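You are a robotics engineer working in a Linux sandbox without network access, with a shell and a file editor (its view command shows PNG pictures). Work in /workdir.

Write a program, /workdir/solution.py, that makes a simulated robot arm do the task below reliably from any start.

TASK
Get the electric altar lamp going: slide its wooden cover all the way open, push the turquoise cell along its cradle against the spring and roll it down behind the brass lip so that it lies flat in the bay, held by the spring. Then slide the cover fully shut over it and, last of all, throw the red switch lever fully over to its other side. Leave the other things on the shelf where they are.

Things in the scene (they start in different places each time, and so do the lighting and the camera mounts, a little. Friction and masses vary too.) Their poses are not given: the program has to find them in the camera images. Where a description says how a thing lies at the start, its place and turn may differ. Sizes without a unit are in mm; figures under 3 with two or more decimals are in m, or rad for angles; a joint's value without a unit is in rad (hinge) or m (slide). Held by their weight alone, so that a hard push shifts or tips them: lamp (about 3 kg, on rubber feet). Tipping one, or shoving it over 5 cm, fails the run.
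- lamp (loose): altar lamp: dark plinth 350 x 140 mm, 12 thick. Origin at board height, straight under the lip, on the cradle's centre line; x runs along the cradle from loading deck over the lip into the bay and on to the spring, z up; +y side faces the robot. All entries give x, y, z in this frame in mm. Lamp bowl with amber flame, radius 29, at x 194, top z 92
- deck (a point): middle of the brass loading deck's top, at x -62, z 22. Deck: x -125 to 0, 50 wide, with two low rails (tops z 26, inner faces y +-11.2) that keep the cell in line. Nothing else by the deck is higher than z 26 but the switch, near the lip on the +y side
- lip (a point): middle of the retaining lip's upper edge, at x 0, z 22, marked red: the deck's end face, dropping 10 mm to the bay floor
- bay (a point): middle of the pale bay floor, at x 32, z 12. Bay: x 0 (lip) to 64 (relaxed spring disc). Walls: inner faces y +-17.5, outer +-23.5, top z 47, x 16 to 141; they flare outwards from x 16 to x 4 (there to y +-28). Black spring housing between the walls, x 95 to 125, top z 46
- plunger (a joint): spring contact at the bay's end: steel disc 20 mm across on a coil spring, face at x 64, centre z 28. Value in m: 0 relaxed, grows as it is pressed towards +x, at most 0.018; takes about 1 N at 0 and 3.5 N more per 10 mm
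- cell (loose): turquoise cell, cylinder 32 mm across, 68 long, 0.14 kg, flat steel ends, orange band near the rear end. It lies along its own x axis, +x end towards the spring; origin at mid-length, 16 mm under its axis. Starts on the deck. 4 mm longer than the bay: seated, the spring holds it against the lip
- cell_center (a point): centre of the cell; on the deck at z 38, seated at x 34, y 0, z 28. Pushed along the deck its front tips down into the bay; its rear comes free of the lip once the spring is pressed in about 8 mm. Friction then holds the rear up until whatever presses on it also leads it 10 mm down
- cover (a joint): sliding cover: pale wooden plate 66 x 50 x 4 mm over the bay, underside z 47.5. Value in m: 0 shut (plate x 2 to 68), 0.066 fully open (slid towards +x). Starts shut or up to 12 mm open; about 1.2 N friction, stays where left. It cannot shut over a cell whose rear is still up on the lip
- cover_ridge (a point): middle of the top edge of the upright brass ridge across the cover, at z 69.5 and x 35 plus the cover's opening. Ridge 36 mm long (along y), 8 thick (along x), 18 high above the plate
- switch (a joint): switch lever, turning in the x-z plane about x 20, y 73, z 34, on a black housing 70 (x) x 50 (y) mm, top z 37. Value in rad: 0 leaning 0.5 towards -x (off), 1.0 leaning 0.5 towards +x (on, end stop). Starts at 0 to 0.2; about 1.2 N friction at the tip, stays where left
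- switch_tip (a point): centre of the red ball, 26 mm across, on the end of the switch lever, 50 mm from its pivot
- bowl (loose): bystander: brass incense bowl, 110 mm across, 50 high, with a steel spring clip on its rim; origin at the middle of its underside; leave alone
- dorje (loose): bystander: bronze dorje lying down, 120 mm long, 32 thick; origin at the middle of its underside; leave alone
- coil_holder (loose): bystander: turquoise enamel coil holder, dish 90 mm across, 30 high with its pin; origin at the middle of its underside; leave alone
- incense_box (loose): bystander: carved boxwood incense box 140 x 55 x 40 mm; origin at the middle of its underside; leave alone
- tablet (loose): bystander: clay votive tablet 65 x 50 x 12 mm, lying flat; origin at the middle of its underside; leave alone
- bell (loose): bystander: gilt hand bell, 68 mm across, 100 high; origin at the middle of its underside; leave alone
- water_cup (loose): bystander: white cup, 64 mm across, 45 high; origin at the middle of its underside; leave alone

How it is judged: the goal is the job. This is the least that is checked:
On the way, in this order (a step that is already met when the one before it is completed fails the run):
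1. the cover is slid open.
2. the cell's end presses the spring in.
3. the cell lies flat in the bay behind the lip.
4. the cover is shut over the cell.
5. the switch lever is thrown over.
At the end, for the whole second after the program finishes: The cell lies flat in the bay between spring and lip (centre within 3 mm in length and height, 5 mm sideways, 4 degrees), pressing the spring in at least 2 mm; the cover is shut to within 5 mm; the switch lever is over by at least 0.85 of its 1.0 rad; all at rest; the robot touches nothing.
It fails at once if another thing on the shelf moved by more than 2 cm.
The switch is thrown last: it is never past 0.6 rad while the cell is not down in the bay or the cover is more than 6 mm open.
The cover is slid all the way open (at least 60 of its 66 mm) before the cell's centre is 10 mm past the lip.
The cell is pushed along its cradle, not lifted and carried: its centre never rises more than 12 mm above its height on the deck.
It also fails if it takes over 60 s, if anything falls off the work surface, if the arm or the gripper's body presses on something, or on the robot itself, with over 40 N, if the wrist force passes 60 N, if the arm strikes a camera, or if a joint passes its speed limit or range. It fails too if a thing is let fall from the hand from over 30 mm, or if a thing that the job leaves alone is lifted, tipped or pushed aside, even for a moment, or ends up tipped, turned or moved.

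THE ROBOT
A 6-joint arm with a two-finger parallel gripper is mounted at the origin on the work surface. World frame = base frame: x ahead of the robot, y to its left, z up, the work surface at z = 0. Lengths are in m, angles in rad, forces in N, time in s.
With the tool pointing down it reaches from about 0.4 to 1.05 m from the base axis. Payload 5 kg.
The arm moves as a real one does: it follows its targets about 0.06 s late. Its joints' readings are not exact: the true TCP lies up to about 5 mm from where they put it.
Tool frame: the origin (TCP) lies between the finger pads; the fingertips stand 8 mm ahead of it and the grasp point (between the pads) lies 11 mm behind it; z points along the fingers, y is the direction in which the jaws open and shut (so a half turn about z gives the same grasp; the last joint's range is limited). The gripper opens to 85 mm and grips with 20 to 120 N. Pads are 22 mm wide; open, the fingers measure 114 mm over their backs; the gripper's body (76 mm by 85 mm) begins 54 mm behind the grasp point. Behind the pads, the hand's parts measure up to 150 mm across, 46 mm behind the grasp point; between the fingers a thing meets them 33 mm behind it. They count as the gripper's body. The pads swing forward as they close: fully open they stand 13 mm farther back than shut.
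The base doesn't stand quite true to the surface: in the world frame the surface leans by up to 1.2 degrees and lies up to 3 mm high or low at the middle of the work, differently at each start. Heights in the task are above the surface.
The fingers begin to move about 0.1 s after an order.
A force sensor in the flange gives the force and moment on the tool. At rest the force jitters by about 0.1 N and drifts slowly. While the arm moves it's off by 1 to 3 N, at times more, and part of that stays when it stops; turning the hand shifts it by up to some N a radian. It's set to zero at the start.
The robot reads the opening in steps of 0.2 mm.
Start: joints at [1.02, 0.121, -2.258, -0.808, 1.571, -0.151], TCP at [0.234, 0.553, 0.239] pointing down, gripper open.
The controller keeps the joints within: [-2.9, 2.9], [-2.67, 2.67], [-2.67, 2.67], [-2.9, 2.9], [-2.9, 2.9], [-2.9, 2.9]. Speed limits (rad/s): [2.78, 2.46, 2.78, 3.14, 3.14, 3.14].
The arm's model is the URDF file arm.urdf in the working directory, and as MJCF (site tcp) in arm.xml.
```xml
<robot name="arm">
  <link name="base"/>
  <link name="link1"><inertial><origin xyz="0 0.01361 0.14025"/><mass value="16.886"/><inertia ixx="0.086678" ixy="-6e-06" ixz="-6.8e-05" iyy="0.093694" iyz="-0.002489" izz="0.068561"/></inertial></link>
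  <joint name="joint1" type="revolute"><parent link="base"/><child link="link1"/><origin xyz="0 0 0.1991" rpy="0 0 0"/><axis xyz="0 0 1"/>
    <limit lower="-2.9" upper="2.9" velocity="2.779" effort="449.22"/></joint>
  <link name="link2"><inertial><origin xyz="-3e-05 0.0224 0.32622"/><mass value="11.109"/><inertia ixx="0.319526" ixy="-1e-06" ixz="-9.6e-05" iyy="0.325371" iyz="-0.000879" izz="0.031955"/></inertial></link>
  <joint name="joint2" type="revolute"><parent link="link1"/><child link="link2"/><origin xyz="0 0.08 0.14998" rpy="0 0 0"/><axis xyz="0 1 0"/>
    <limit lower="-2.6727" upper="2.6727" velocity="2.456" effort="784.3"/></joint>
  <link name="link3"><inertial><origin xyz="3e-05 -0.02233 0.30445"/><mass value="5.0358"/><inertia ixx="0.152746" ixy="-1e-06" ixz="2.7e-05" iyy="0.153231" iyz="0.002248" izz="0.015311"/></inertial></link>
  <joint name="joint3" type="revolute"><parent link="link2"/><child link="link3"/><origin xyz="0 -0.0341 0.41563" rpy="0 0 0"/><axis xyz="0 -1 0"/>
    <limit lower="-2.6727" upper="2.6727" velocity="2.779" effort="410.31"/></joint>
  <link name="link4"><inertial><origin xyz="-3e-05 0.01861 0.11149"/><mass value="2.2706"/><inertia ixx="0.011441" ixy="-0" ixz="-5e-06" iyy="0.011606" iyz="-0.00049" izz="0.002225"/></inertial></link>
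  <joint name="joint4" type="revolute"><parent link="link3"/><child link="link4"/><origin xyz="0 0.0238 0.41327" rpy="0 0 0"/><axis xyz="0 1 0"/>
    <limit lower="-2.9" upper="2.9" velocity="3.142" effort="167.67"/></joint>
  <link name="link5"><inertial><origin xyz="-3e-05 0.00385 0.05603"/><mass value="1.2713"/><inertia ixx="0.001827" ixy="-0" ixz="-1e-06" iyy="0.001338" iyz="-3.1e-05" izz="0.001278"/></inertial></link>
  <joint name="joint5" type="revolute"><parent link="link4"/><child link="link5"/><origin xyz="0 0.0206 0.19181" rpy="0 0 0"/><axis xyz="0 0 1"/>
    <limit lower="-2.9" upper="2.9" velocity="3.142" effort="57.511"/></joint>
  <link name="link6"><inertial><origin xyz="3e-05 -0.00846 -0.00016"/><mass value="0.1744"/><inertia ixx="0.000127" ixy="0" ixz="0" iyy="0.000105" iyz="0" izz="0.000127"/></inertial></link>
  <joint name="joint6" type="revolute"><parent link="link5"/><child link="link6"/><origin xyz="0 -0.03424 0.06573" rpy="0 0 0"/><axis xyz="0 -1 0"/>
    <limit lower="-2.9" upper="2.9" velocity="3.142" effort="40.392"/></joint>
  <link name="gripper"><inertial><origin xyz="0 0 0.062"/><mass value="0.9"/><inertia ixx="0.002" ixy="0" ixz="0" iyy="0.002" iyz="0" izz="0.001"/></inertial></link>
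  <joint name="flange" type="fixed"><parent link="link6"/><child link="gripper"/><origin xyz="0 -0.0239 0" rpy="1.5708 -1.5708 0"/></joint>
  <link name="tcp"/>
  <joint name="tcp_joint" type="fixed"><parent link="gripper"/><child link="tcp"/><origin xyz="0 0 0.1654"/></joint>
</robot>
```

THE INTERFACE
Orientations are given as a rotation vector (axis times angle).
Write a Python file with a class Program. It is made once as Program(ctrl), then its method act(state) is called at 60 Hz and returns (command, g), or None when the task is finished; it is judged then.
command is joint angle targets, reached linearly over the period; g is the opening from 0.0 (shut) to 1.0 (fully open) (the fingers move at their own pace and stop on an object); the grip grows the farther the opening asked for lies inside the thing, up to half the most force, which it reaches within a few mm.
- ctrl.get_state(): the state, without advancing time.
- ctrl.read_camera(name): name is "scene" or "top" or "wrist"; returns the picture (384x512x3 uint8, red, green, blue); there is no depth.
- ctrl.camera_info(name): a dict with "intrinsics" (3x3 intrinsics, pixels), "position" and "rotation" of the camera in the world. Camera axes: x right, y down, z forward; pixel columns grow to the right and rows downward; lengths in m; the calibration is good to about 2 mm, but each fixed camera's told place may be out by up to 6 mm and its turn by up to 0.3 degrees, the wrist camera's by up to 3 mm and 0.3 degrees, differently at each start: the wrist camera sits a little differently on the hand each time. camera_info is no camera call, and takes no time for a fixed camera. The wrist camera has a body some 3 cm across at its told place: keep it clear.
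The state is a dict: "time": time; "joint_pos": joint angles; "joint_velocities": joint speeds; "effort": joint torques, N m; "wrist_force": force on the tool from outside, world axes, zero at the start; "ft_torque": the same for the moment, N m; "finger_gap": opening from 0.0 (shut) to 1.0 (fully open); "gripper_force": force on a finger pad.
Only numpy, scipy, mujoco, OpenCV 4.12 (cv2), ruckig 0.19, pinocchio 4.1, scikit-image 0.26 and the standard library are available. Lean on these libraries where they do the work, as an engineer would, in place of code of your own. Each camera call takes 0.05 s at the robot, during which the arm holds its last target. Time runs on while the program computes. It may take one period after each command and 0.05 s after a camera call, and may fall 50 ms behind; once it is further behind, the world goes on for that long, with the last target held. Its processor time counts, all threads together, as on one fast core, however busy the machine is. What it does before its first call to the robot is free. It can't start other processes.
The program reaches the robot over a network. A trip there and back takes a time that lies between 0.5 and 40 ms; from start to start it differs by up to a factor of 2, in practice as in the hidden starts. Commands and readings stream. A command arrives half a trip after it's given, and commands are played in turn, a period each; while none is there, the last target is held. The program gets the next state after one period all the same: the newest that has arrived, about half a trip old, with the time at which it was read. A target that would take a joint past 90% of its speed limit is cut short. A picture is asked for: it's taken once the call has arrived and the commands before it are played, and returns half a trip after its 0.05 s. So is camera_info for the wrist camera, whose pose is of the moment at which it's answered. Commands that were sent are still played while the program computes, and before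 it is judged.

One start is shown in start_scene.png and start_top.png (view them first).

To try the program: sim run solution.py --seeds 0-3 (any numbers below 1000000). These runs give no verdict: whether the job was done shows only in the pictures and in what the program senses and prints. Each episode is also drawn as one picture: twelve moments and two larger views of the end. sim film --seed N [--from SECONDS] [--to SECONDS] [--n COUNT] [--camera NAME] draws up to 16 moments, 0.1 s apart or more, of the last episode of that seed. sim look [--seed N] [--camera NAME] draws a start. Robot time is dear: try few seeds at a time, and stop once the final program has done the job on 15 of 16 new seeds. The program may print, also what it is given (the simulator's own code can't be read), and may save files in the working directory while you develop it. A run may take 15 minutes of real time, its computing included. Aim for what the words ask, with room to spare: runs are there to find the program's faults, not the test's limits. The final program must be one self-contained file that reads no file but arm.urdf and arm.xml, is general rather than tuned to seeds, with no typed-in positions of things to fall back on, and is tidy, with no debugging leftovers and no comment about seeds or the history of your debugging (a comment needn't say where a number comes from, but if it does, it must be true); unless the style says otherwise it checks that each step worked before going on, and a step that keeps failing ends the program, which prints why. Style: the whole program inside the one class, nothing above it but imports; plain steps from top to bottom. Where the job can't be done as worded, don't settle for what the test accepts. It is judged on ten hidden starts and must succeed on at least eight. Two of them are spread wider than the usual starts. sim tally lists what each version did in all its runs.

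```bash
cd /workdir; ls -la; cat arm.xml; sim --help; nproc
```

View /workdir/start_scene.png

View /workdir/start_top.png

```text
total 548
drwxr-xr-x  3 agent agent   4096 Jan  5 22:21 .
drwxr-xr-x 23 root  root    4096 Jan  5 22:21 ..
-rw-r--r--  1 agent agent   3063 Jan  1  1970 arm.urdf
-rw-r--r--  1 agent agent   2095 Jan  1  1970 arm.xml
drwxr-xr-x  2 agent agent   4096 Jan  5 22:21 pics
-rw-r--r--  1 agent agent 278279 Jan  1  1970 start_scene.png
-rw-r--r--  1 agent agent 260079 Jan  1  1970 start_top.png
<mujoco model="arm">
  <compiler angle="radian" eulerseq="XYZ"/>
  <worldbody>
    <body name="link1" pos="0 0 0.1991" euler="0 0 0">
      <joint name="joint1" axis="0 0 1" range="-2.9 2.9" armature="20.9"/>
      <inertial pos="0 0.01361 0.14025" mass="16.886" fullinertia="0.086678 0.093694 0.068561 -6e-06 -6.8e-05 -0.002489"/>
      <body name="link2" pos="0 0.08 0.14998" euler="0 0 0">
        <joint name="joint2" axis="0 1 0" range="-2.6727 2.6727" armature="64"/>
        <inertial pos="-3e-05 0.0224 0.32622" mass="11.109" fullinertia="0.319526 0.325371 0.031955 -1e-06 -9.6e-05 -0.000879"/>
        <body name="link3" pos="0 -0.0341 0.41563" euler="0 0 0">
          <joint name="joint3" axis="0 -1 0" range="-2.6727 2.6727" armature="19.4"/>
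          <inertial pos="3e-05 -0.02233 0.30445" mass="5.0358" fullinertia="0.152746 0.153231 0.015311 -1e-06 2.7e-05 0.002248"/>
          <body name="link4" pos="0 0.0238 0.41327" euler="0 0 0">
            <joint name="joint4" axis="0 1 0" range="-2.9 2.9" armature="2.44"/>
            <inertial pos="-3e-05 0.01861 0.11149" mass="2.2706" fullinertia="0.011441 0.011606 0.002225 -0 -5e-06 -0.00049"/>
            <body name="link5" pos="0 0.0206 0.19181" euler="0 0 0">
              <joint name="joint5" axis="0 0 1" range="-2.9 2.9" armature="0.493"/>
              <inertial pos="-3e-05 0.00385 0.05603" mass="1.2713" fullinertia="0.001827 0.001338 0.001278 -0 -1e-06 -3.1e-05"/>
              <body name="link6" pos="0 -0.03424 0.06573" euler="0 0 0">
                <joint name="joint6" axis="0 -1 0" range="-2.9 2.9" armature="0.334"/>
                <inertial pos="3e-05 -0.00846 -0.00016" mass="0.1744" fullinertia="0.000127 0.000105 0.000127 0 0 0"/>
                <body name="gripper" pos="0 -0.0239 0" euler="1.5708 -1.5708 0">
                  <inertial pos="0 0 0.062" mass="0.9" diaginertia="0.002 0.002 0.001"/>
                  <site name="tcp" pos="0 0 0.1654"/>
                </body>
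              </body>
            </body>
          </body>
        </body>
      </body>
    </body>
  </worldbody>
</mujoco>usage: sim [-h] {run,look,film,tally} ...

positional arguments:
  {run,look,film,tally}

options:
  -h, --help            show this help message and exit
4
```

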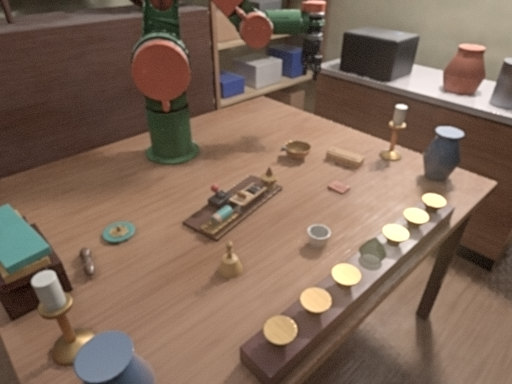

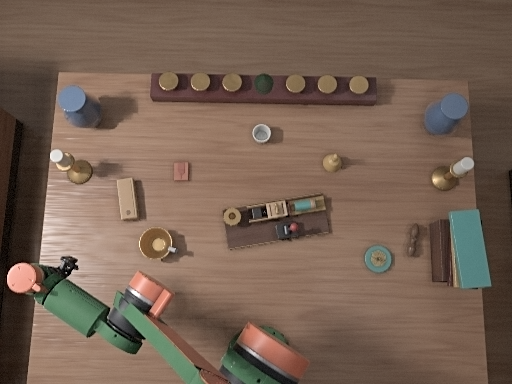

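```bash
cd /workdir; for c in run look film tally; do sim $c --help; done; ls pics; sim look --seed 1 --camera wrist; sim look --seed 1 --camera top;  sim look --seed 2 --camera top; python -c "import matplotlib"
```

```text
usage: sim run [-h] [--seeds SEEDS] [--film] program

positional arguments:
  program

options:
  -h, --help     show this help message and exit
  --seeds SEEDS
  --film
usage: sim look [-h] [--seed SEED] [--camera CAMERA]

options:
  -h, --help       show this help message and exit
  --seed SEED
  --camera CAMERA
usage: sim film [-h] [--seed SEED] [--from START] [--to STOP] [--n N]
                [--camera CAMERA]

options:
  -h, --help       show this help message and exit
  --seed SEED
  --from START
  --to STOP
  --n N
  --camera CAMERA
usage: sim tally [-h] [program]

positional arguments:
  program

options:
  -h, --help  show this help message and exit
picture: /workdir/pics/look_1.png
picture: /workdir/pics/look_2.png
picture: /workdir/pics/look_3.png
Traceback (most recent call last):
  File "<string>", line 1, in <module>
    import matplotlib
ModuleNotFoundError: No module named 'matplotlib'
```

View /workdir/pics/look_1.png

```bash
cd /workdir; for s in 3 4 5 6 7 8 9 10 11 12; do sim look --seed $s --camera top; done; python -c "
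import cv2,numpy as np
im=[cv2.imread(f'pics/look_{i}.png') for i in range(2,14)]
print(im[0].shape)
cv2.imwrite('m.png',np.vstack([np.hstack(im[i*3:i*3+3]) for i in range(4)]))"
```

View /workdir/m.png

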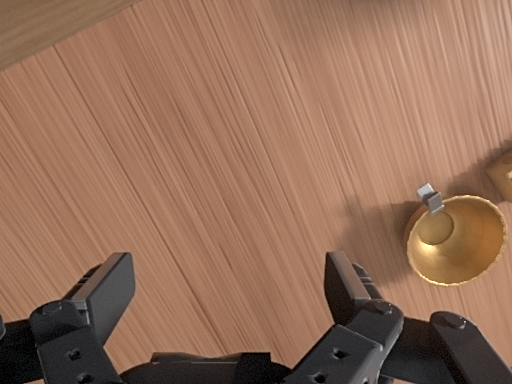

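```text
picture: /workdir/pics/look_4.png
picture: /workdir/pics/look_5.png
picture: /workdir/pics/look_6.png
picture: /workdir/pics/look_7.png
picture: /workdir/pics/look_8.png
picture: /workdir/pics/look_9.png
picture: /workdir/pics/look_10.png
picture: /workdir/pics/look_11.png
picture: /workdir/pics/look_12.png
picture: /workdir/pics/look_13.png
(384, 512, 3)
```

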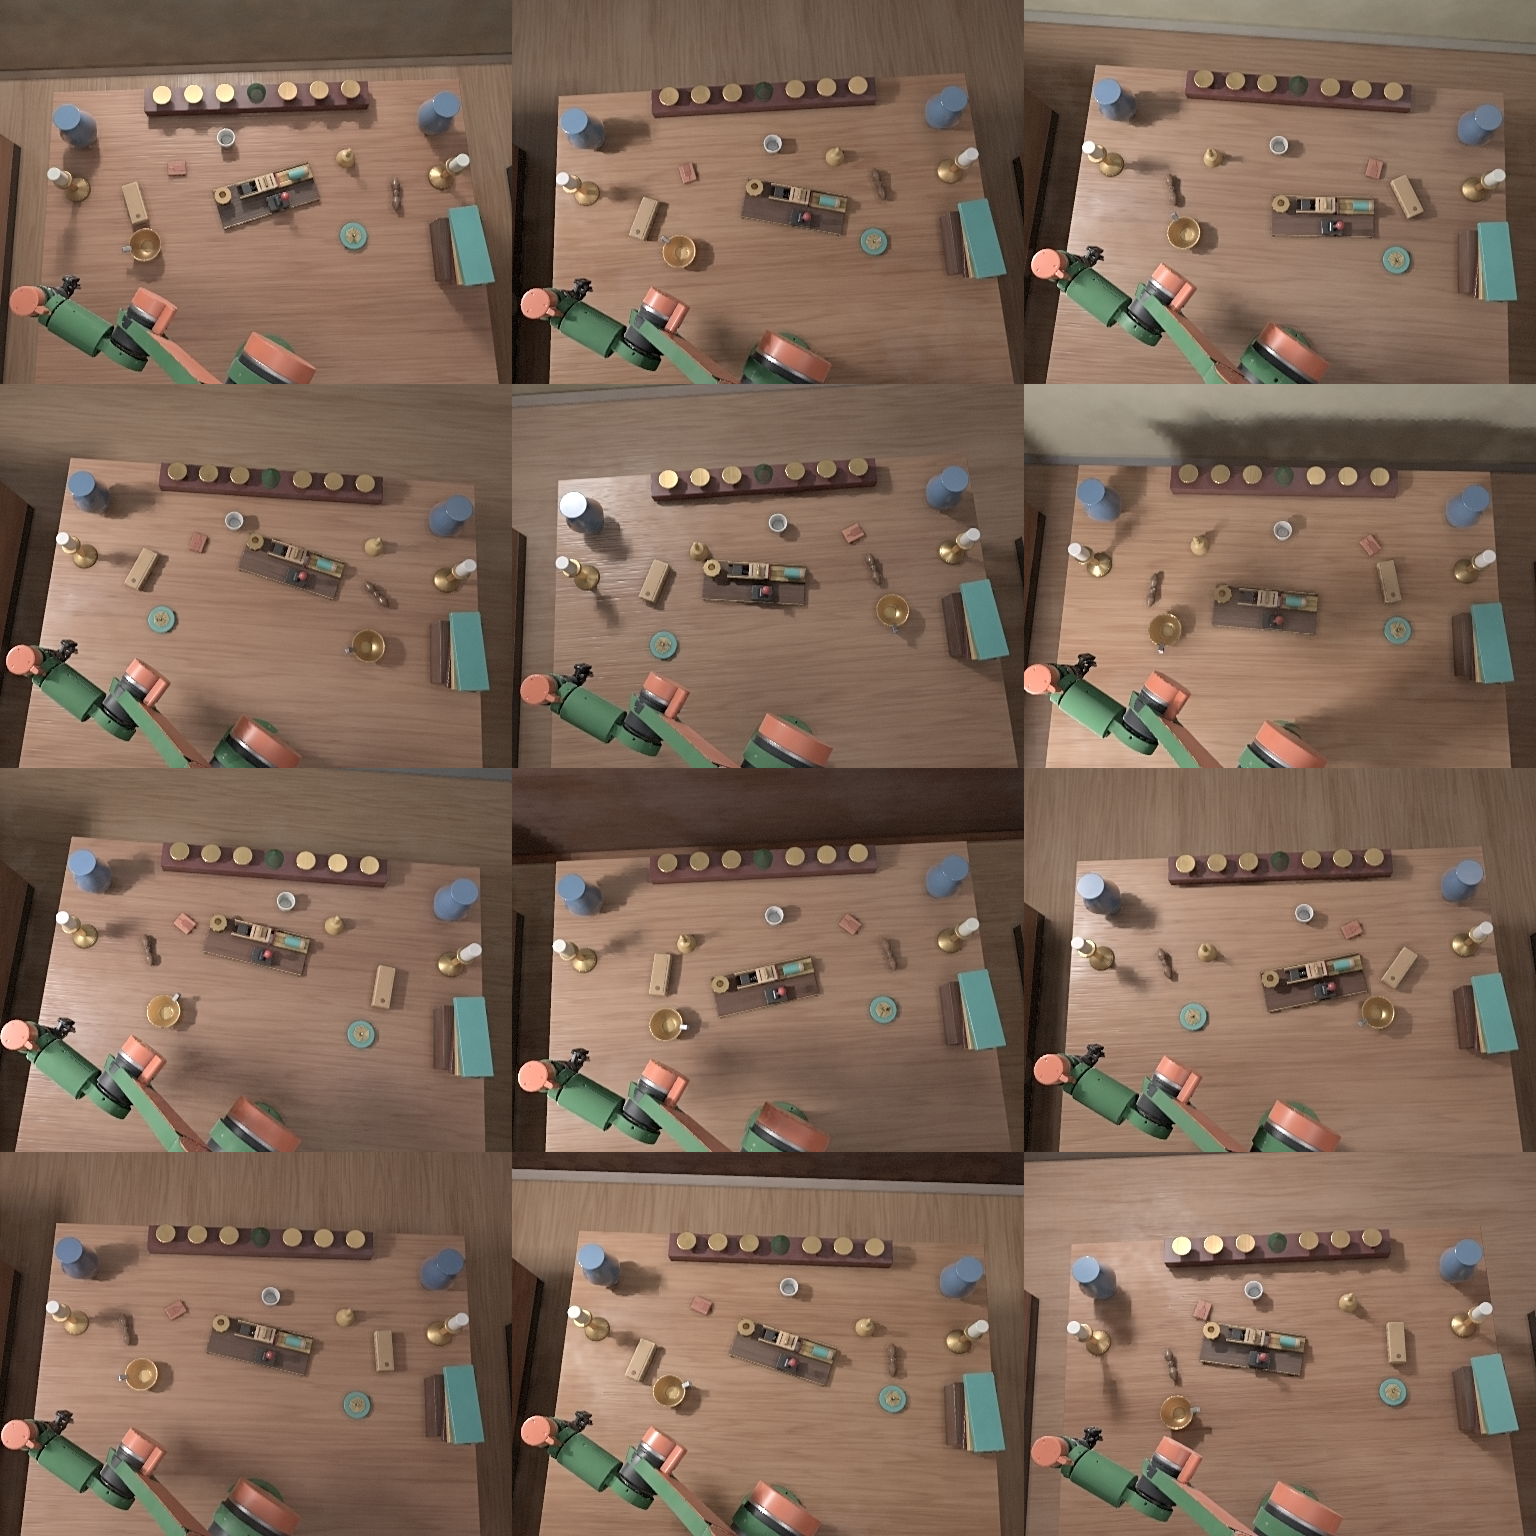

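```bash
cd /workdir; mkdir -p dev; cat > dev/info.py <<'E'
import numpy as np, mujoco, pickle
class Program:
    def __init__(s,ctrl): s.c=ctrl
    def act(s,st):
        np.set_printoptions(precision=4,suppress=True)
        m=mujoco.MjModel.from_xml_path('arm.xml'); d=mujoco.MjData(m); d.qpos[:]=st['joint_pos']; mujoco.mj_kinematics(m,d)
        p=d.site_xpos[0];R=d.site_xmat[0].reshape(3,3)
        print(st,p,R)
        o={}
        for n in ['top','scene','wrist']:
            i=s.c.camera_info(n); print(n,i); o[n]=(i,s.c.read_camera(n))
        print(R.T@(np.array(i['position'])-p))
        pickle.dump(o,open('dev/info.pkl','wb'))
E
sim run dev/info.py --seeds 1; python -c "
import cv2
im=cv2.imread('pics/look_2.png')[140:250,190:340]
cv2.imwrite('m.png',cv2.resize(im,None,fx=7,fy=7,interpolation=cv2.INTER_CUBIC))"
```

View /workdir/m.png

```text
seed 1: ran (1.51 s)
  peaks (forces smoothed over 0.04 s; joint_speed as a share of its limit): {'wrist_N': 0.05, 'joint_speed': 0.0}
  printed:
    {'time': 0.0, 'joint_pos': array([ 1.0199,  0.1213, -2.2587, -0.808 ,  1.5708, -0.1511]), 'joint_velocities': array([-0.    ,  0.0002, -0.0007, -0.0003,  0.0008,  0.0005]), 'effort': array([ -0.7067, -40.2471,  31.9507,  -8.3908,   0.0281,   0.0438]), 'wrist_force': array([0., 0., 0.]), 'ft_torque': array([0.0095, 0.0063, 0.0036]), 'gripper_force': 0.0, 'finger_gap': 1.0006908665105385} [0.2333 0.5523 0.2387] [[ 0.3892  0.9211 -0.0006]
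     [ 0.9211 -0.3892 -0.001 ]
     [-0.0011 -0.0002 -1.    ]]
    top {'intrinsics': array([[504.8664,   0.    , 263.5074],
           [  0.    , 504.8664, 195.7939],
           [  0.    ,   0.    ,   1.    ]]), 'position': array([ 0.2032, -0.0036,  1.7256]), 'rotation': array([-2.0729,  2.1451, -0.2162])}
    scene {'intrinsics': array([[371.4267,   0.    , 257.1225],
           [  0.    , 371.4267, 195.3413],
           [  0.    ,   0.    ,   1.    ]]), 'position': array([ 1.2173, -0.6817,  0.6723]), 'rotation': array([-2.0099, -0.8147,  0.4553])}
    wrist {'intrinsics': array([[321.8377,   0.    , 253.9194],
           [  0.    , 321.8377, 193.7635],
           [  0.    ,   0.    ,   1.    ]]), 'position': array([0.2696, 0.6167, 0.3731]), 'rotation': array([ 2.7971, -0.5658, -0.0828])}
    [ 0.0732  0.0083 -0.1345]
1 run
```

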